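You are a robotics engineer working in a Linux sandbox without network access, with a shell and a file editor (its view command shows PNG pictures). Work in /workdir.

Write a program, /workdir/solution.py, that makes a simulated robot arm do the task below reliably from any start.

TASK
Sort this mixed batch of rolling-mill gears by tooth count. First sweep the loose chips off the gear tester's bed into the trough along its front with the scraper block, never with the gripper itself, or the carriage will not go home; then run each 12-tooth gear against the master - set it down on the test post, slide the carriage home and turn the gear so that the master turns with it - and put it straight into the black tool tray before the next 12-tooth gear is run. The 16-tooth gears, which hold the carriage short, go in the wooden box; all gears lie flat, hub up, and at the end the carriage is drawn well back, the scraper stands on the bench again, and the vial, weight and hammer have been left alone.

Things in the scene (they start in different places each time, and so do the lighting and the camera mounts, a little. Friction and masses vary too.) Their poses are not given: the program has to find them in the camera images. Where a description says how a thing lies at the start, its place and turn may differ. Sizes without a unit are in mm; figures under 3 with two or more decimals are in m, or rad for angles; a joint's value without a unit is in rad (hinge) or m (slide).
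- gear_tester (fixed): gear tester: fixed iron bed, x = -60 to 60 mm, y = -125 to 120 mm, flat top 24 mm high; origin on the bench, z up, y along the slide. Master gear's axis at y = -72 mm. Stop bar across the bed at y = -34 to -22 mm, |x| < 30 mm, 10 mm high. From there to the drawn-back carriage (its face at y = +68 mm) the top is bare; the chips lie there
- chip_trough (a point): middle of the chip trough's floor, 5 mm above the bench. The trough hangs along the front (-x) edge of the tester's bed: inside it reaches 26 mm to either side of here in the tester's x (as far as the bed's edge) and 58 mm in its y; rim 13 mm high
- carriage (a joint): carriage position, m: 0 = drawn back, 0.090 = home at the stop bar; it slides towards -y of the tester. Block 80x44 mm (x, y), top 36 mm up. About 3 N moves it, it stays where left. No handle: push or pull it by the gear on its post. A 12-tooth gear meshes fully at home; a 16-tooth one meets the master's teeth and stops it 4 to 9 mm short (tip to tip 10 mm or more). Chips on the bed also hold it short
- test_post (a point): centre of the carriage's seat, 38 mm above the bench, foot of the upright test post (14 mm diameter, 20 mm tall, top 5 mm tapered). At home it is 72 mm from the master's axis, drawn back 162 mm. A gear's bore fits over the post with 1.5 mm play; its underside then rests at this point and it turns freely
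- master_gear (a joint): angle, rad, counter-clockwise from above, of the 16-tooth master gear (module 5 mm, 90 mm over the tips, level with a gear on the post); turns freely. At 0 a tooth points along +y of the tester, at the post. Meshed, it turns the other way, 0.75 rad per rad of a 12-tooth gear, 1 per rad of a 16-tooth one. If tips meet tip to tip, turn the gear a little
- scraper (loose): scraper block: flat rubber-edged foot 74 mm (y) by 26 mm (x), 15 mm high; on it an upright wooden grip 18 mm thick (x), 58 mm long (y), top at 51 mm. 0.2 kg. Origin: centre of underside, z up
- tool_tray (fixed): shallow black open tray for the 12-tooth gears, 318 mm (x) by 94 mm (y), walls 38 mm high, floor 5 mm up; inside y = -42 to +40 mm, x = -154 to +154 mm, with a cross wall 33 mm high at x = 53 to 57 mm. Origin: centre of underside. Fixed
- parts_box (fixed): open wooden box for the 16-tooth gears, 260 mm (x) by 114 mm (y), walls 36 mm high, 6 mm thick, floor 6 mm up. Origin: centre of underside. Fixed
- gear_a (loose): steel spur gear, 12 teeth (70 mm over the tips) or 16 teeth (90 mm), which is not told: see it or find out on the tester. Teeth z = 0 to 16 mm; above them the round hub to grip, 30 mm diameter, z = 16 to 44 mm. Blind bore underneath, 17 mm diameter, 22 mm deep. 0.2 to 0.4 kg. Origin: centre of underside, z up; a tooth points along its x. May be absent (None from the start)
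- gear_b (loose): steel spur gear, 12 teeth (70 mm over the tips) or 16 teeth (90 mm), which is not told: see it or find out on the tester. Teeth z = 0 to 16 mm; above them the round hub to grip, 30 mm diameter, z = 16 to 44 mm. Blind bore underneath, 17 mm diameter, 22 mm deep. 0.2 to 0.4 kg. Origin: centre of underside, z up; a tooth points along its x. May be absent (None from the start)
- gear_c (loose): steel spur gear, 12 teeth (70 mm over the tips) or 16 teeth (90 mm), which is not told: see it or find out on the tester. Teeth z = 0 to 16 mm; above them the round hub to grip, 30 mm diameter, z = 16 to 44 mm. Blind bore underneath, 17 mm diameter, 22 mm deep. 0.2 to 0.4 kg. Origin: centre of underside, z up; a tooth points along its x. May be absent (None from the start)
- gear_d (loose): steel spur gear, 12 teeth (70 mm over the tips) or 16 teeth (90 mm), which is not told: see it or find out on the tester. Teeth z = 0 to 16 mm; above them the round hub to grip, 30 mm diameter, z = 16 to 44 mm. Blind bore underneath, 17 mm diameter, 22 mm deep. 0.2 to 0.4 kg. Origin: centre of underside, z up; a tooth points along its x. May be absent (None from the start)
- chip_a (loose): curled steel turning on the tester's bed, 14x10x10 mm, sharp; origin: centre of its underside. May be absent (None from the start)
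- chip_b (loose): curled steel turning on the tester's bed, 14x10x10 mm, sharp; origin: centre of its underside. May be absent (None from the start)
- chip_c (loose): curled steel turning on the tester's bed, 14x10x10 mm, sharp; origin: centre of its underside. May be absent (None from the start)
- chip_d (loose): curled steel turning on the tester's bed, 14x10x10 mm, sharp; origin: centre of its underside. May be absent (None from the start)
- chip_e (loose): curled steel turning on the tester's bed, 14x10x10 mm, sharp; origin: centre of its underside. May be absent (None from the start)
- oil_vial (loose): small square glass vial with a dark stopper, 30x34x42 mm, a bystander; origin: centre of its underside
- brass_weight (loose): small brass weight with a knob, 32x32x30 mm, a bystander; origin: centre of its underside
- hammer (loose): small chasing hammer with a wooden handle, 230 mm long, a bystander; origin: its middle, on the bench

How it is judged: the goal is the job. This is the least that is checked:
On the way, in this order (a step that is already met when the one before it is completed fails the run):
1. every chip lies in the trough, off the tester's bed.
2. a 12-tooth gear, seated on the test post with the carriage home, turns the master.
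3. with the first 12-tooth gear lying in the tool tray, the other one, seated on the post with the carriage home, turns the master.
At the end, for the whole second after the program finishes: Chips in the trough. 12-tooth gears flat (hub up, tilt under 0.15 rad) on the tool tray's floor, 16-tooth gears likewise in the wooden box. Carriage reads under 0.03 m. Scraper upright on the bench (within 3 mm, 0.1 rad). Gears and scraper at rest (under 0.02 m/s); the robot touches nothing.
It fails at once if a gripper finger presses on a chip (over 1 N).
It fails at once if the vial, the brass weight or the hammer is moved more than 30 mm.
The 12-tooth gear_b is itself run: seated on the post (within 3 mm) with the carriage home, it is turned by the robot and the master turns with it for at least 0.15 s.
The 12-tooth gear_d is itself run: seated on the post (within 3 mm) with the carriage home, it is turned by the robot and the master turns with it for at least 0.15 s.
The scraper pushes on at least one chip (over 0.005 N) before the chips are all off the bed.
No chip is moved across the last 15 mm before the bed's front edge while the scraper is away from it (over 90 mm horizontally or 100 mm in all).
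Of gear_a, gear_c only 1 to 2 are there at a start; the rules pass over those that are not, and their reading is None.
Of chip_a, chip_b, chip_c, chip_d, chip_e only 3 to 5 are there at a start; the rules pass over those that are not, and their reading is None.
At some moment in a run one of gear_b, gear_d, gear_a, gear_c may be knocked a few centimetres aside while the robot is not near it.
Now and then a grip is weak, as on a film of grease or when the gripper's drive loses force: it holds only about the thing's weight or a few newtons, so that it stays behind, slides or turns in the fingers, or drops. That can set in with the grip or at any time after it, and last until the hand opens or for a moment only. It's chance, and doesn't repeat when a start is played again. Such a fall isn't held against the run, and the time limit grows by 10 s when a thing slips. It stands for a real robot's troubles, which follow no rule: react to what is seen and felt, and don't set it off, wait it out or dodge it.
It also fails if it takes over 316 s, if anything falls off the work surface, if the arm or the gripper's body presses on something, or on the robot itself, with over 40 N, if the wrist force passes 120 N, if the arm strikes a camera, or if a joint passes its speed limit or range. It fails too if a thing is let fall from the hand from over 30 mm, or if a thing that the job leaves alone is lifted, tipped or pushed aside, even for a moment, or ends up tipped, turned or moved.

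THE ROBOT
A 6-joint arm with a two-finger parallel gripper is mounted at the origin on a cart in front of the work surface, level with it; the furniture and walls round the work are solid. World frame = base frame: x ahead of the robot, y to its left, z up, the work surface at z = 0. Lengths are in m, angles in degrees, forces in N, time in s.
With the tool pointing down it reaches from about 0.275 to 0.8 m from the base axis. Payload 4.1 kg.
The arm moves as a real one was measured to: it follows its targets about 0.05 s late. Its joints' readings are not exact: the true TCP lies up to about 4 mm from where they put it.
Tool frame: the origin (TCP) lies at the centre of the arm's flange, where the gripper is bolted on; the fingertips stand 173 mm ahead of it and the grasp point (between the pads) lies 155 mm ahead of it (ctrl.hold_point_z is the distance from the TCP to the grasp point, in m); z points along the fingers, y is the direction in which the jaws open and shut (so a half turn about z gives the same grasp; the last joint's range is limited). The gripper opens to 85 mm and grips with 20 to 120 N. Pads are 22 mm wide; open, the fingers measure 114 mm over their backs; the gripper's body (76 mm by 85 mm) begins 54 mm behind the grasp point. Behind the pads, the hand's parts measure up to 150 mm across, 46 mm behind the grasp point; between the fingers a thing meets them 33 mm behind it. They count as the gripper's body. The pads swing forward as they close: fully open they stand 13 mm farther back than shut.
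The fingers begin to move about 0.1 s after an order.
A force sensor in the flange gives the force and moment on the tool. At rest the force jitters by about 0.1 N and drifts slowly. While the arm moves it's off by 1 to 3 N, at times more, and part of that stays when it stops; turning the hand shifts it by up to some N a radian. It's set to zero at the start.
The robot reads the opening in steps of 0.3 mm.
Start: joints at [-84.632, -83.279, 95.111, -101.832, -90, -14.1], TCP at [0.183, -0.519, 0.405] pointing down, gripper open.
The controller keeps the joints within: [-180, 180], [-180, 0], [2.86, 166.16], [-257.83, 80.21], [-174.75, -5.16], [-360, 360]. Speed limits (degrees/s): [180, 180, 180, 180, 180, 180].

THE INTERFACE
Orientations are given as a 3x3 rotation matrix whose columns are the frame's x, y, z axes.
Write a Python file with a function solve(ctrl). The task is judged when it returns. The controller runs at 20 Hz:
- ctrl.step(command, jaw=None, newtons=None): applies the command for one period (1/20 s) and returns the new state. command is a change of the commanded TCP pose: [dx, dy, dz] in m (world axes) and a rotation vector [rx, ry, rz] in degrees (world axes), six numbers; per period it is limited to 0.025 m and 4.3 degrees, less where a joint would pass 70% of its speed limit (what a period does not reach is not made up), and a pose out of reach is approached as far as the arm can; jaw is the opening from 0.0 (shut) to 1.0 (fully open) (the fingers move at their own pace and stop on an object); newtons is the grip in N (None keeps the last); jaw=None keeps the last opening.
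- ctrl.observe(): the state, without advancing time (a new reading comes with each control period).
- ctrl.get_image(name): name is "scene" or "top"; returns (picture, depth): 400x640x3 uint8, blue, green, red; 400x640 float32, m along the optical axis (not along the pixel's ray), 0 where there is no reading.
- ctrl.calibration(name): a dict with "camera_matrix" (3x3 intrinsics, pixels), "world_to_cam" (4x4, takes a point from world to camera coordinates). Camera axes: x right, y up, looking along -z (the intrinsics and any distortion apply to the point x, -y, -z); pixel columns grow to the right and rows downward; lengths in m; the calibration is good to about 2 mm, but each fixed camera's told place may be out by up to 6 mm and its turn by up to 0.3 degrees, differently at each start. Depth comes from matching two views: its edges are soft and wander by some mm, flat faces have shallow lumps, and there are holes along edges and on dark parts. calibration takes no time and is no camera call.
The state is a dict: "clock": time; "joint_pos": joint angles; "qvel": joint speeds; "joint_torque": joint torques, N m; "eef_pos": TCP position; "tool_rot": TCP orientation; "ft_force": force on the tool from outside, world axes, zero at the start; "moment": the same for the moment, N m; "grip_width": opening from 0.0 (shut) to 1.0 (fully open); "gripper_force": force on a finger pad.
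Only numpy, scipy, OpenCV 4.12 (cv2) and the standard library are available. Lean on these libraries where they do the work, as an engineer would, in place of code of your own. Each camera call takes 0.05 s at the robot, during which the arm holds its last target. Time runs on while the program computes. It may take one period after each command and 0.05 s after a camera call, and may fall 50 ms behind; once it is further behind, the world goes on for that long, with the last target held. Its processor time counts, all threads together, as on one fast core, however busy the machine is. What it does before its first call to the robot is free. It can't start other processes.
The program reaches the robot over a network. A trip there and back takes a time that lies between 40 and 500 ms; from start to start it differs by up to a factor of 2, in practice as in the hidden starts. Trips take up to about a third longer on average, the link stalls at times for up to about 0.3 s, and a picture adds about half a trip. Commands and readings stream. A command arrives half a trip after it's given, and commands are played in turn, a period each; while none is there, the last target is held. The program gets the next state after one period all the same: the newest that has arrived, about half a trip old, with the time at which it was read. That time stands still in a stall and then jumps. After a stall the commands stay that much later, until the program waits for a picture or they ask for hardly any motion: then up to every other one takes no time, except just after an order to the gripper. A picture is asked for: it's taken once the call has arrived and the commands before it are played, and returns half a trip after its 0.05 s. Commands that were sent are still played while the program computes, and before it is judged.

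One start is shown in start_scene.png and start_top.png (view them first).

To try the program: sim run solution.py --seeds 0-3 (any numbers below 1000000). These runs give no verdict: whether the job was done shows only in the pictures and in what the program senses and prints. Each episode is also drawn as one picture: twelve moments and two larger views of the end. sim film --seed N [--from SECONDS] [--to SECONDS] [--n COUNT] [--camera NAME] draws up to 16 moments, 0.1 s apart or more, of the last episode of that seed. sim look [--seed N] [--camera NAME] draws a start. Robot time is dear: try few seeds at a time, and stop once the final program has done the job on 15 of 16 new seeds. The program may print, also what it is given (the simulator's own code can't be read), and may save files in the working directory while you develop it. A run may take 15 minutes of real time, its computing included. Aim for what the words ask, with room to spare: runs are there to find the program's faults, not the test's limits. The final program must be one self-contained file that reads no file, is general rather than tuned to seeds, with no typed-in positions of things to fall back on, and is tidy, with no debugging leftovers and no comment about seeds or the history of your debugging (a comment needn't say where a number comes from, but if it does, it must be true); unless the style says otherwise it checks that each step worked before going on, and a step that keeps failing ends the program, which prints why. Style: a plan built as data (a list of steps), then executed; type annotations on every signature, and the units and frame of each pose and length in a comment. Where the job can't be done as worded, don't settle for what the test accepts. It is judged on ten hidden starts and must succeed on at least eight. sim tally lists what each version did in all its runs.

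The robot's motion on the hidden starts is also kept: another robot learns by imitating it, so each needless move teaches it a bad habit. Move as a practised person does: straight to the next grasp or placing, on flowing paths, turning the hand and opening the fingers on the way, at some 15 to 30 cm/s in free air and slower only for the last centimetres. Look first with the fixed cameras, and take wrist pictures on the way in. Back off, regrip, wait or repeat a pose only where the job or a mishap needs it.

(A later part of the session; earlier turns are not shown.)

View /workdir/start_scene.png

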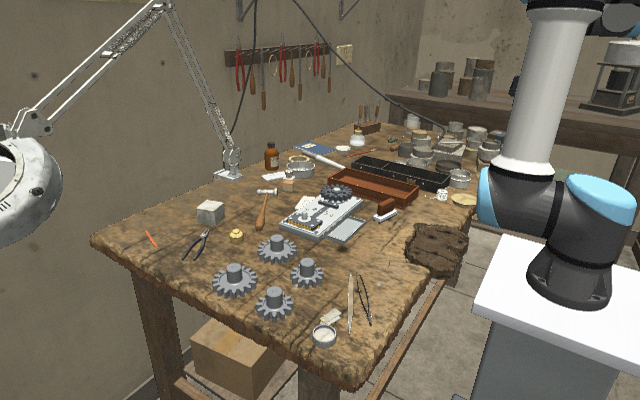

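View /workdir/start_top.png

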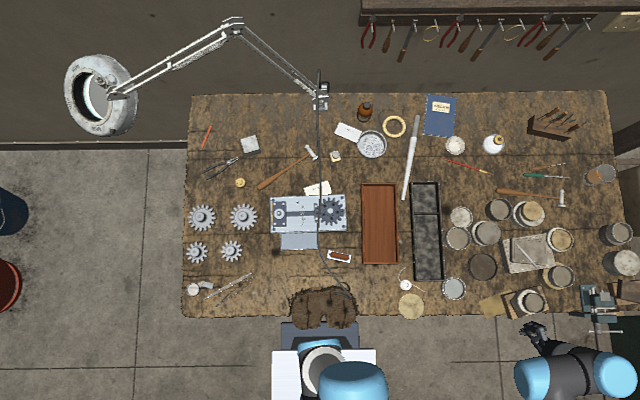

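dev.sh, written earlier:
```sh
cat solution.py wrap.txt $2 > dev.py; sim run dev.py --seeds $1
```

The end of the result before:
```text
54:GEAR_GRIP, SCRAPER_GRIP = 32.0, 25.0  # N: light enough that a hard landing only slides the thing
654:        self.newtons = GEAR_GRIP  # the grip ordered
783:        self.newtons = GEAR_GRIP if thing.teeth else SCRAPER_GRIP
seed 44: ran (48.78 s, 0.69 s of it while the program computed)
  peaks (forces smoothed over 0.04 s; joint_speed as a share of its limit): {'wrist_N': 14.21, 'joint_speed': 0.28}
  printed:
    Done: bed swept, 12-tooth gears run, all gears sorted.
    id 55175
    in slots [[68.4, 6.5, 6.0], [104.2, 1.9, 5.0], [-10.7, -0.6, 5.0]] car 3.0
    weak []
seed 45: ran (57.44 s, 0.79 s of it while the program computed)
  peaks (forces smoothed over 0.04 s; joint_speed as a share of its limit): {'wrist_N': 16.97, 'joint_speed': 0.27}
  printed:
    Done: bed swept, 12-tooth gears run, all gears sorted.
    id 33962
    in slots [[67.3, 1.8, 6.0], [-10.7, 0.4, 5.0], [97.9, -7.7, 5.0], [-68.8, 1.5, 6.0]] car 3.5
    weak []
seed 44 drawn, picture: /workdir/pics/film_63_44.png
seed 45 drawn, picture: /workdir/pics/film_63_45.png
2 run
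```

```bash
cd /workdir && python - <<'EOF'
import pickle,numpy as np,itertools
for i in (55175,33962):
    L=pickle.load(open(f'data/r{i}.pkl','rb'))
    for c,g in itertools.groupby(L['steps'],key=lambda x:x[0]):
        g=[x[3] for x in g if x[3]['gripper_force']>0 and x[2] is None]
        if g and c[0]!='pick':
            p=[s['gripper_force']+np.hypot(*s['moment'][:2])/.28 for s in g]
            print(c,'pad',round(min(s['gripper_force'] for s in g),1),round(max(s['gripper_force'] for s in g),1),'padf min',round(min(p),1),'w',round(min(s['grip_width'] for s in g)*85,1),round(max(s['grip_width'] for s in g)*85,1))
    print('\n'.join(e for e in L['ev'] if 'trav' in e))
EOF
```

```text
('sweep', 'scraper') pad 25.9 26.6 padf min 25.9 w 17.6 17.6
('stow', '16-tooth gear 1') pad 32.0 32.9 padf min 32.0 w 28.8 28.8
('seat', '12-tooth gear 2') pad 32.6 33.7 padf min 32.7 w 28.8 28.8
('slide_home', '12-tooth gear 2') pad 32.7 33.6 padf min 33.1 w 28.8 28.8
('turn', '12-tooth gear 2') pad 31.6 33.2 padf min 32.6 w 28.8 28.8
('draw_back', '12-tooth gear 2') pad 31.6 32.0 padf min 32.4 w 28.8 28.8
('stow', '12-tooth gear 2') pad 31.7 32.0 padf min 31.7 w 28.8 28.8
('seat', '12-tooth gear 3') pad 32.2 33.2 padf min 32.2 w 28.8 28.8
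('slide_home', '12-tooth gear 3') pad 32.4 33.2 padf min 32.8 w 28.8 28.8
('turn', '12-tooth gear 3') pad 32.5 32.8 padf min 34.0 w 28.8 28.8
('draw_back', '12-tooth gear 3') pad 32.5 32.9 padf min 33.6 w 28.8 28.8
('stow', '12-tooth gear 3') pad 32.4 32.9 padf min 32.4 w 28.8 28.8
25.5 seat 12-tooth gear 2 [547.9 333.6   0.   -7.5] trav 4.0 F [-1.7 -0.1]
27.3 slide_home 12-tooth gear 2 [547.9 333.6   0.   -7.5] trav 93.4 F [ 8.  11.8]
28.7 turn 12-tooth gear 2 [547.9 333.6   0.   -7.5] trav 92.8 F [0.8 0.8]
29.6 draw_back 12-tooth gear 2 [559.2 126.3  38.  -59.8] trav 1.2 F [-1.9 -2.2]
38.6 seat 12-tooth gear 3 [566.3 222.4   0.   -6.7] trav 1.0 F [-1.6  0. ]
40.4 slide_home 12-tooth gear 3 [566.3 222.4   0.   -6.7] trav 92.3 F [ 2.8 13.2]
41.8 turn 12-tooth gear 3 [566.3 222.4   0.   -6.7] trav 91.4 F [1.  1.9]
42.7 draw_back 12-tooth gear 3 [559.2 126.3  38.  -66.4] trav 1.0 F [-1.4 -2.4]
('sweep', 'scraper') pad 26.3 26.8 padf min 26.3 w 17.6 17.6
('stow', '16-tooth gear 1') pad 31.8 32.3 padf min 31.9 w 28.8 28.8
('seat', '12-tooth gear 3') pad 32.0 33.1 padf min 32.0 w 28.8 28.8
('slide_home', '12-tooth gear 3') pad 32.1 33.4 padf min 33.1 w 28.8 28.8
('turn', '12-tooth gear 3') pad 32.3 32.7 padf min 33.4 w 28.8 28.8
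('draw_back', '12-tooth gear 3') pad 32.3 32.5 padf min 32.9 w 28.8 28.8
('stow', '12-tooth gear 3') pad 32.2 32.5 padf min 32.2 w 28.8 28.8
('stow', '16-tooth gear 4') pad 32.2 32.8 padf min 32.3 w 28.8 28.8
('seat', '12-tooth gear 2') pad 32.2 33.1 padf min 32.2 w 28.8 28.8
('slide_home', '12-tooth gear 2') pad 32.4 33.1 padf min 33.3 w 28.8 28.8
('turn', '12-tooth gear 2') pad 32.5 32.9 padf min 33.8 w 28.8 28.8
('draw_back', '12-tooth gear 2') pad 32.5 32.6 padf min 33.2 w 28.8 28.8
('stow', '12-tooth gear 2') pad 32.3 32.6 padf min 32.4 w 28.8 28.8
25.4 seat 12-tooth gear 3 [574.6 356.6   0.   -8.9] trav 4.5 F [-1.1  1.8]
27.2 slide_home 12-tooth gear 3 [574.6 356.6   0.   -8.9] trav 92.6 F [ 2.6 15.5]
28.6 turn 12-tooth gear 3 [574.6 356.6   0.   -8.9] trav 91.8 F [1.  1.2]
29.5 draw_back 12-tooth gear 3 [564.  137.7  38.  -44.5] trav 1.8 F [-0.  -2.8]
46.8 seat 12-tooth gear 2 [462.8 236.    0.   -0.1] trav 3.0 F [-1.  1.]
48.6 slide_home 12-tooth gear 2 [462.8 236.    0.   -0.1] trav 92.2 F [ 1.7 13.9]
49.9 turn 12-tooth gear 2 [462.8 236.    0.   -0.1] trav 91.3 F [0.8 1.1]
50.9 draw_back 12-tooth gear 2 [564.  137.7  38.  -56.4] trav 1.7 F [ 2.3 -2.7]
```

```bash
cd /workdir && md5sum solution.py; sim run solution.py --seeds 46-49
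```

```text
ef20af7faf7e753358a045f1fa048268  solution.py
seed 46: ran (65.09 s, 0.69 s of it while the program computed)
  peaks (forces smoothed over 0.04 s; joint_speed as a share of its limit): {'wrist_N': 20.37, 'joint_speed': 0.31}
  printed:
    12-tooth gear 4: it slipped out of the fingers (during seat)
    Done: bed swept, 12-tooth gears run, all gears sorted.
seed 47: ran (74.49 s, 0.92 s of it while the program computed)
  peaks (forces smoothed over 0.04 s; joint_speed as a share of its limit): {'wrist_N': 40.65, 'joint_speed': 0.46}
  printed:
    scraper: the grip is weak (during sweep)
    Done: bed swept, 12-tooth gears run, all gears sorted.
seed 48: ran (60.9 s, 0.69 s of it while the program computed)
  peaks (forces smoothed over 0.04 s; joint_speed as a share of its limit): {'wrist_N': 17.56, 'joint_speed': 0.34}
  printed:
    12-tooth gear 2: the grip is weak (during seat)
    Done: bed swept, 12-tooth gears run, all gears sorted.
seed 49: ran (58.31 s, 0.6 s of it while the program computed)
  peaks (forces smoothed over 0.04 s; joint_speed as a share of its limit): {'wrist_N': 15.57, 'joint_speed': 0.46}
  printed:
    Done: bed swept, 12-tooth gears run, all gears sorted.
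seed 46 drawn, picture: /workdir/pics/film_67_46.png
seed 47 drawn, picture: /workdir/pics/film_67_47.png
seed 48 drawn, picture: /workdir/pics/film_67_48.png
seed 49 drawn, picture: /workdir/pics/film_67_49.png
4 run
```

```bash
cd /workdir && sim run solution.py --seeds 50-53; cat > ends.py <<'EOF'
import cv2,sys,glob,os,numpy as np
ims=[]
for s in sys.argv[1:]:
    f=max(glob.glob(f'pics/film_*_{s}.png'),key=os.path.getmtime)
    im=cv2.resize(cv2.imread(f)[790:1030,160:480],None,fx=2,fy=2,interpolation=cv2.INTER_CUBIC)
    im=cv2.convertScaleAbs(im,alpha=1.25)
    cv2.putText(im,s,(5,25),0,.8,(0,255,255),2);ims.append(im)
cv2.imwrite('a.png',np.vstack([np.hstack(ims[i:i+2]) for i in range(0,len(ims),2)]))
EOF
python ends.py 46 47 48 49; cp a.png b.png; python ends.py 50 51 52 53
```

View /workdir/b.png

View /workdir/a.png

```text
seed 50: ran (60.1 s, 0.62 s of it while the program computed)
  peaks (forces smoothed over 0.04 s; joint_speed as a share of its limit): {'wrist_N': 16.98, 'joint_speed': 0.35}
  printed:
    Done: bed swept, 12-tooth gears run, all gears sorted.
seed 51: ran (55.83 s, 0.51 s of it while the program computed)
  peaks (forces smoothed over 0.04 s; joint_speed as a share of its limit): {'wrist_N': 16.62, 'joint_speed': 0.45}
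  printed:
    12-tooth gear 2: the grip is weak (during seat)
    Done: bed swept, 12-tooth gears run, all gears sorted.
seed 52: ran (66.77 s, 0.63 s of it while the program computed)
  peaks (forces smoothed over 0.04 s; joint_speed as a share of its limit): {'wrist_N': 26.66, 'joint_speed': 0.42}
  printed:
    scraper: the grip is weak (during sweep)
    Done: bed swept, 12-tooth gears run, all gears sorted.
seed 53: ran (62.7 s, 0.87 s of it while the program computed)
  peaks (forces smoothed over 0.04 s; joint_speed as a share of its limit): {'wrist_N': 38.84, 'joint_speed': 0.4}
  printed:
    12-tooth gear 1: it sits low in the fingers (during seat)
    Done: bed swept, 12-tooth gears run, all gears sorted.
seed 50 drawn, picture: /workdir/pics/film_71_50.png
seed 51 drawn, picture: /workdir/pics/film_71_51.png
seed 52 drawn, picture: /workdir/pics/film_71_52.png
seed 53 drawn, picture: /workdir/pics/film_71_53.png
4 run
```

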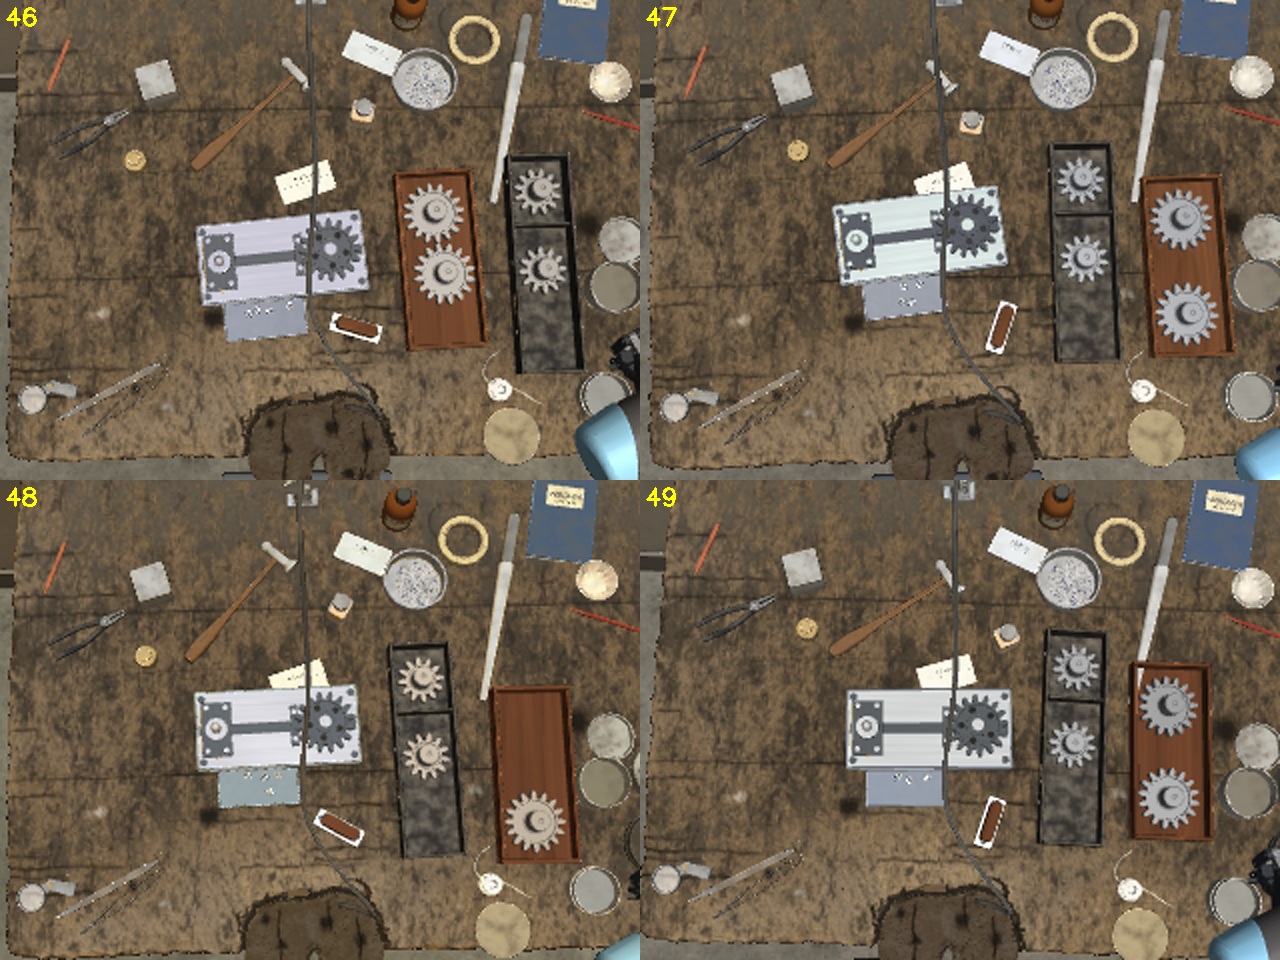

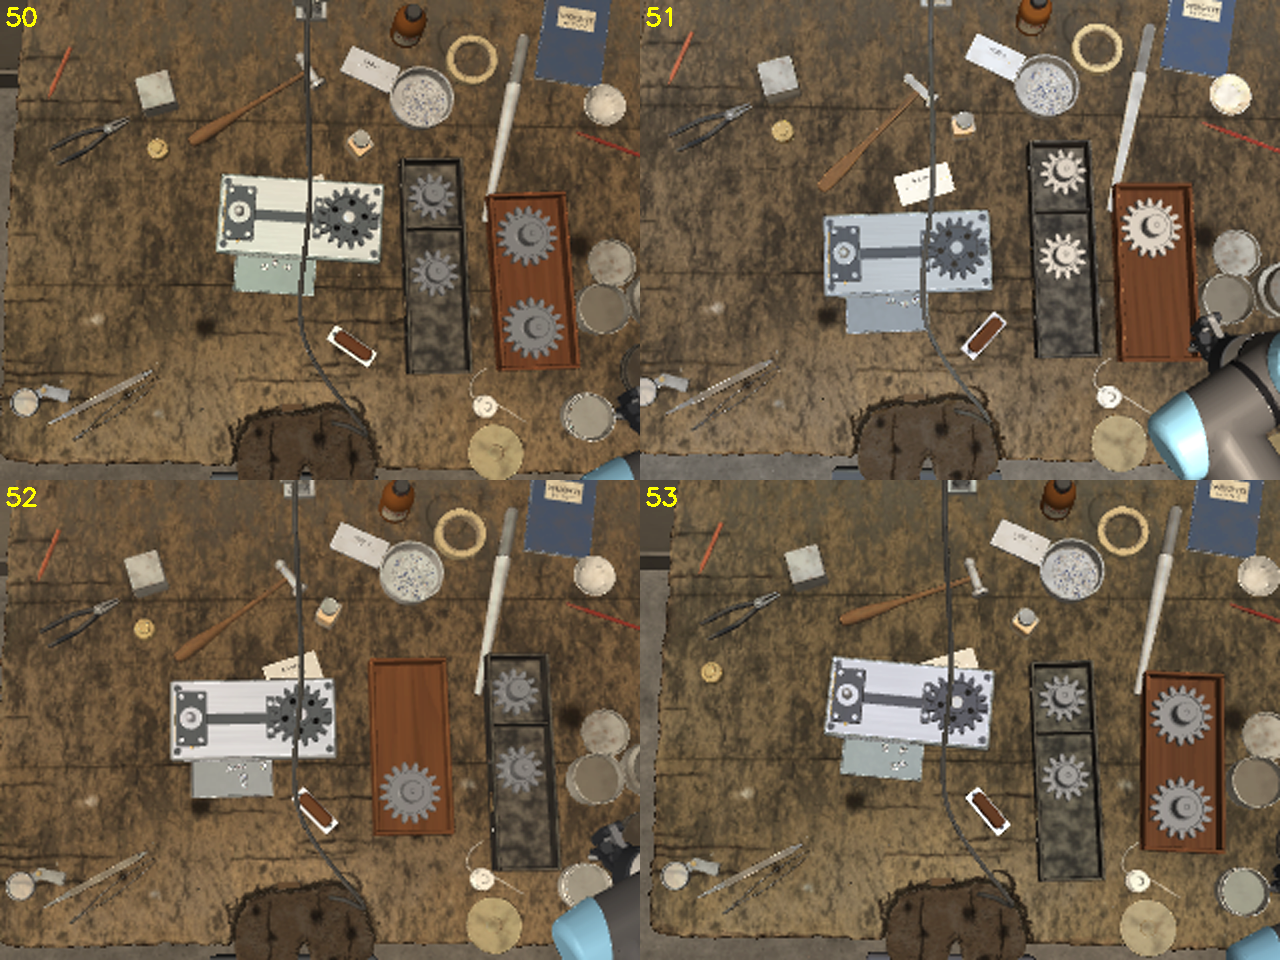

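```bash
cd /workdir && sim film --seed 53 --n 12 --camera top
```

```bash
cd /workdir && sim run solution.py --seeds 54-57
```

```text
picture: /workdir/pics/part_1_53.png
```

```text
seed 54: ran (49.09 s, 0.62 s of it while the program computed)
  peaks (forces smoothed over 0.04 s; joint_speed as a share of its limit): {'wrist_N': 16.64, 'joint_speed': 0.39}
  printed:
    Done: bed swept, 12-tooth gears run, all gears sorted.
seed 55: ran (62.84 s, 0.91 s of it while the program computed)
  peaks (forces smoothed over 0.04 s; joint_speed as a share of its limit): {'wrist_N': 15.1, 'joint_speed': 0.3}
  printed:
    16-tooth gear 4: the grip is weak (during stow)
    Done: bed swept, 12-tooth gears run, all gears sorted.
seed 56: ran (28.52 s, 0.31 s of it while the program computed)
  peaks (forces smoothed over 0.04 s; joint_speed as a share of its limit): {'wrist_N': 3.97, 'joint_speed': 0.28}
  printed:
    chips are left on the bed: sweeping again
    chips are left on the bed: sweeping again
    chips are left on the bed: sweeping again
    chips are left on the bed: sweeping again
    Stopped: chips stay on the bed however it is swept.
seed 57: ran (58.78 s, 0.78 s of it while the program computed)
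  peaks (forces smoothed over 0.04 s; joint_speed as a share of its limit): {'wrist_N': 16.48, 'joint_speed': 0.31}
  printed:
    Done: bed swept, 12-tooth gears run, all gears sorted.
seed 54 drawn, picture: /workdir/pics/film_75_54.png
seed 55 drawn, picture: /workdir/pics/film_75_55.png
seed 56 drawn, picture: /workdir/pics/film_75_56.png
seed 57 drawn, picture: /workdir/pics/film_75_57.png
4 run
```

View /workdir/pics/part_1_53.png

View /workdir/pics/film_75_56.png

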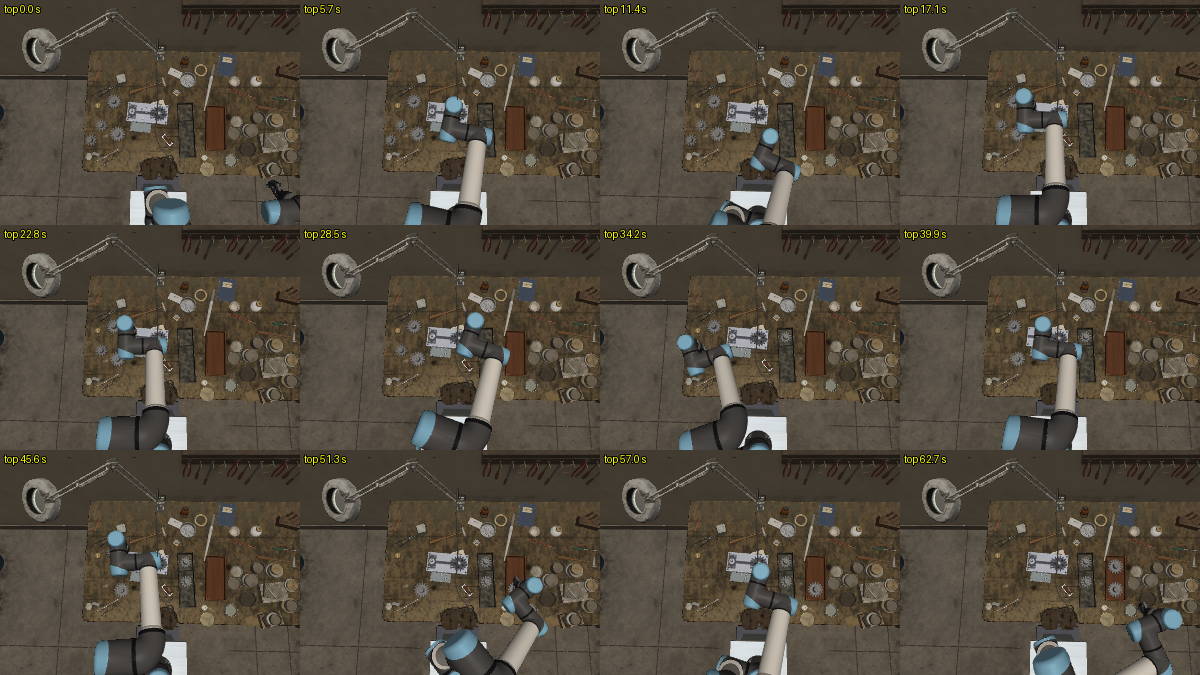

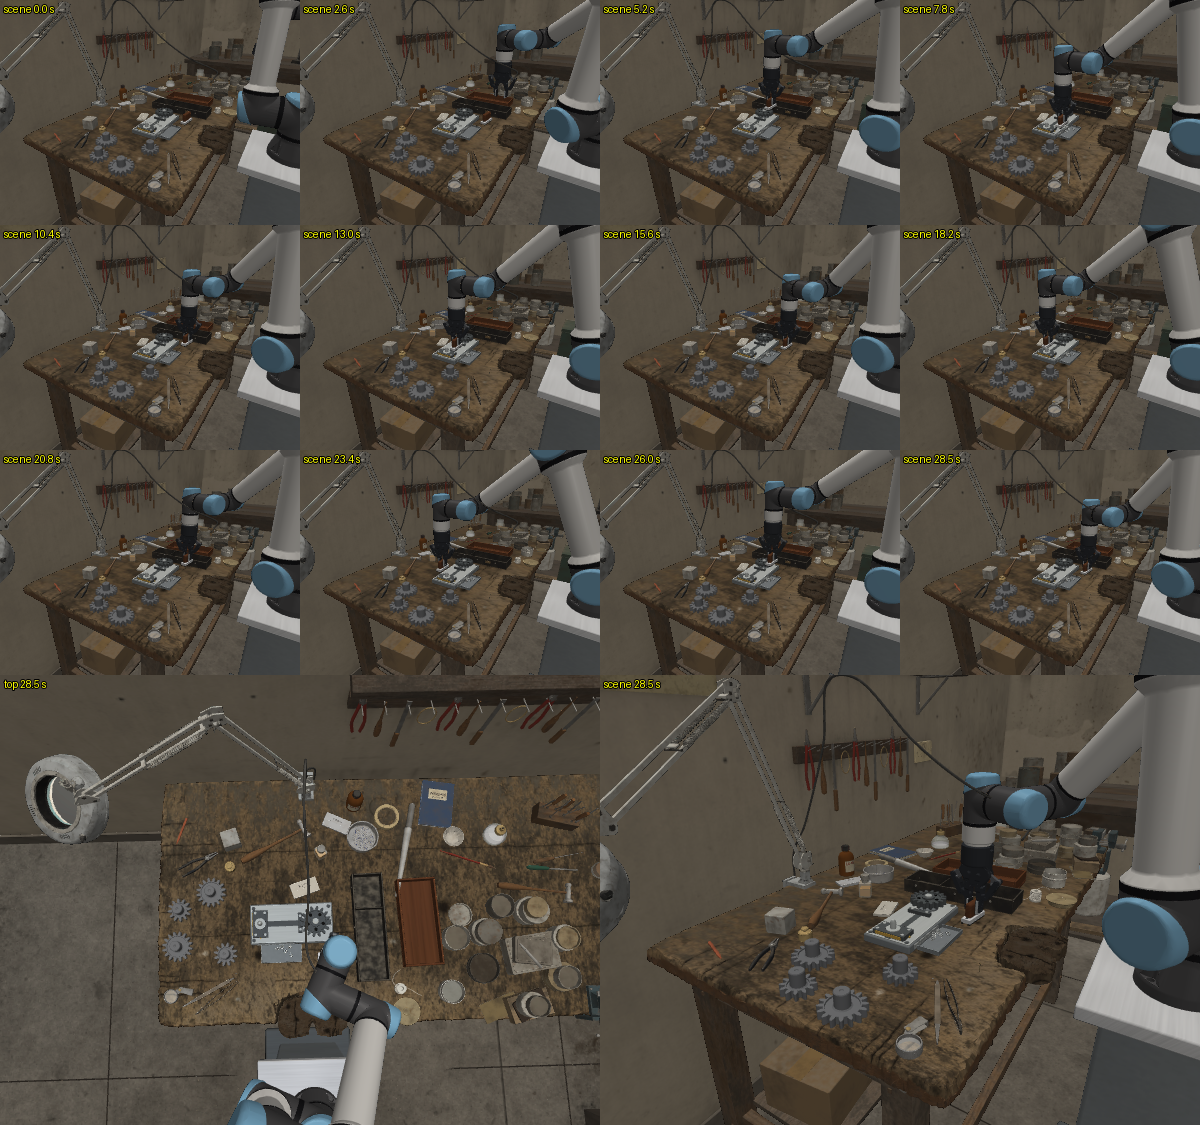

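```bash
cd /workdir && cat chips.py; cat > inj3.txt <<'EOF'

_cob=Bench.chips_on_bed
def _c(s):
    r=_cob(s); print(len(r),(r[:,:2]*1e3).round().tolist()[:40],s.carriage); raise Failure('probe')
Bench.chips_on_bed=_c
EOF
sh dev.sh 56 inj3.txt
```

```text
import pickle,sys,glob,numpy as np,cv2,solution as S
rows=[]
for f in sys.argv[1:]:
  L=pickle.load(open(f'data/r{f}.pkl','rb'))
  class C:
    def calibration(s,n): return L[n]
  c=S.Camera(C(),'top');c.axes,c.origin=L['cams']['top'];row=[]
  P=[p for p in L['pics'] if p[0]=='top']
  for p in(P[0],[p for p in P if p[2] and p[2][0]=='sweep'][0],P[-1]):
    pic=S.Picture(c,cv2.GaussianBlur(p[3][0].astype(np.float32),(0,0),.6),p[3][1])
    x,y=np.meshgrid(np.arange(70,-130,-.5),np.arange(110,-50,-.5),indexing='ij')
    im=S.sample(p[3][0],c.project(S.to_bench(L['tester'],np.stack([x,y,24+0*x],-1)*1e-3))).copy()
    b=S.Bench.__new__(S.Bench);b.picture=pic;b.tester=L['tester'];b.carriage=.004;b.top=c
    try:
      for q in np.vstack([b.chips_on_bed(),b.chips_in_trough()]): cv2.circle(im,(int((110-q[1]*1e3)*2),int((70-q[0]*1e3)*2)),0,(0,0,255),-1)
    except Exception as e: print(e)
    row.append(im)
  rows.append(np.hstack(row))
if len(rows)%2: rows.append(0*rows[0])
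cv2.imwrite('a.png',np.vstack([np.hstack(rows[i:i+2]) for i in range(0,len(rows),2)]))
seed 56: ran (11.21 s, 0.19 s of it while the program computed)
  peaks (forces smoothed over 0.04 s; joint_speed as a share of its limit): {'wrist_N': 4.2, 'joint_speed': 0.28}
  printed:
    5 [[12.0, -16.0], [12.0, -14.0], [12.0, -13.0], [12.0, -12.0], [12.0, -10.0]] 0.002
    Stopped: probe.
    id 38283
    in slots [[-58.8, 427.5, 0.0], [27.3, -716.2, 0.0], [79.0, 561.3, 0.0], [-128.5, -611.9, 0.0]] car 2.0
    weak []
seed 56 drawn, picture: /workdir/pics/film_76_56.png
1 run
```

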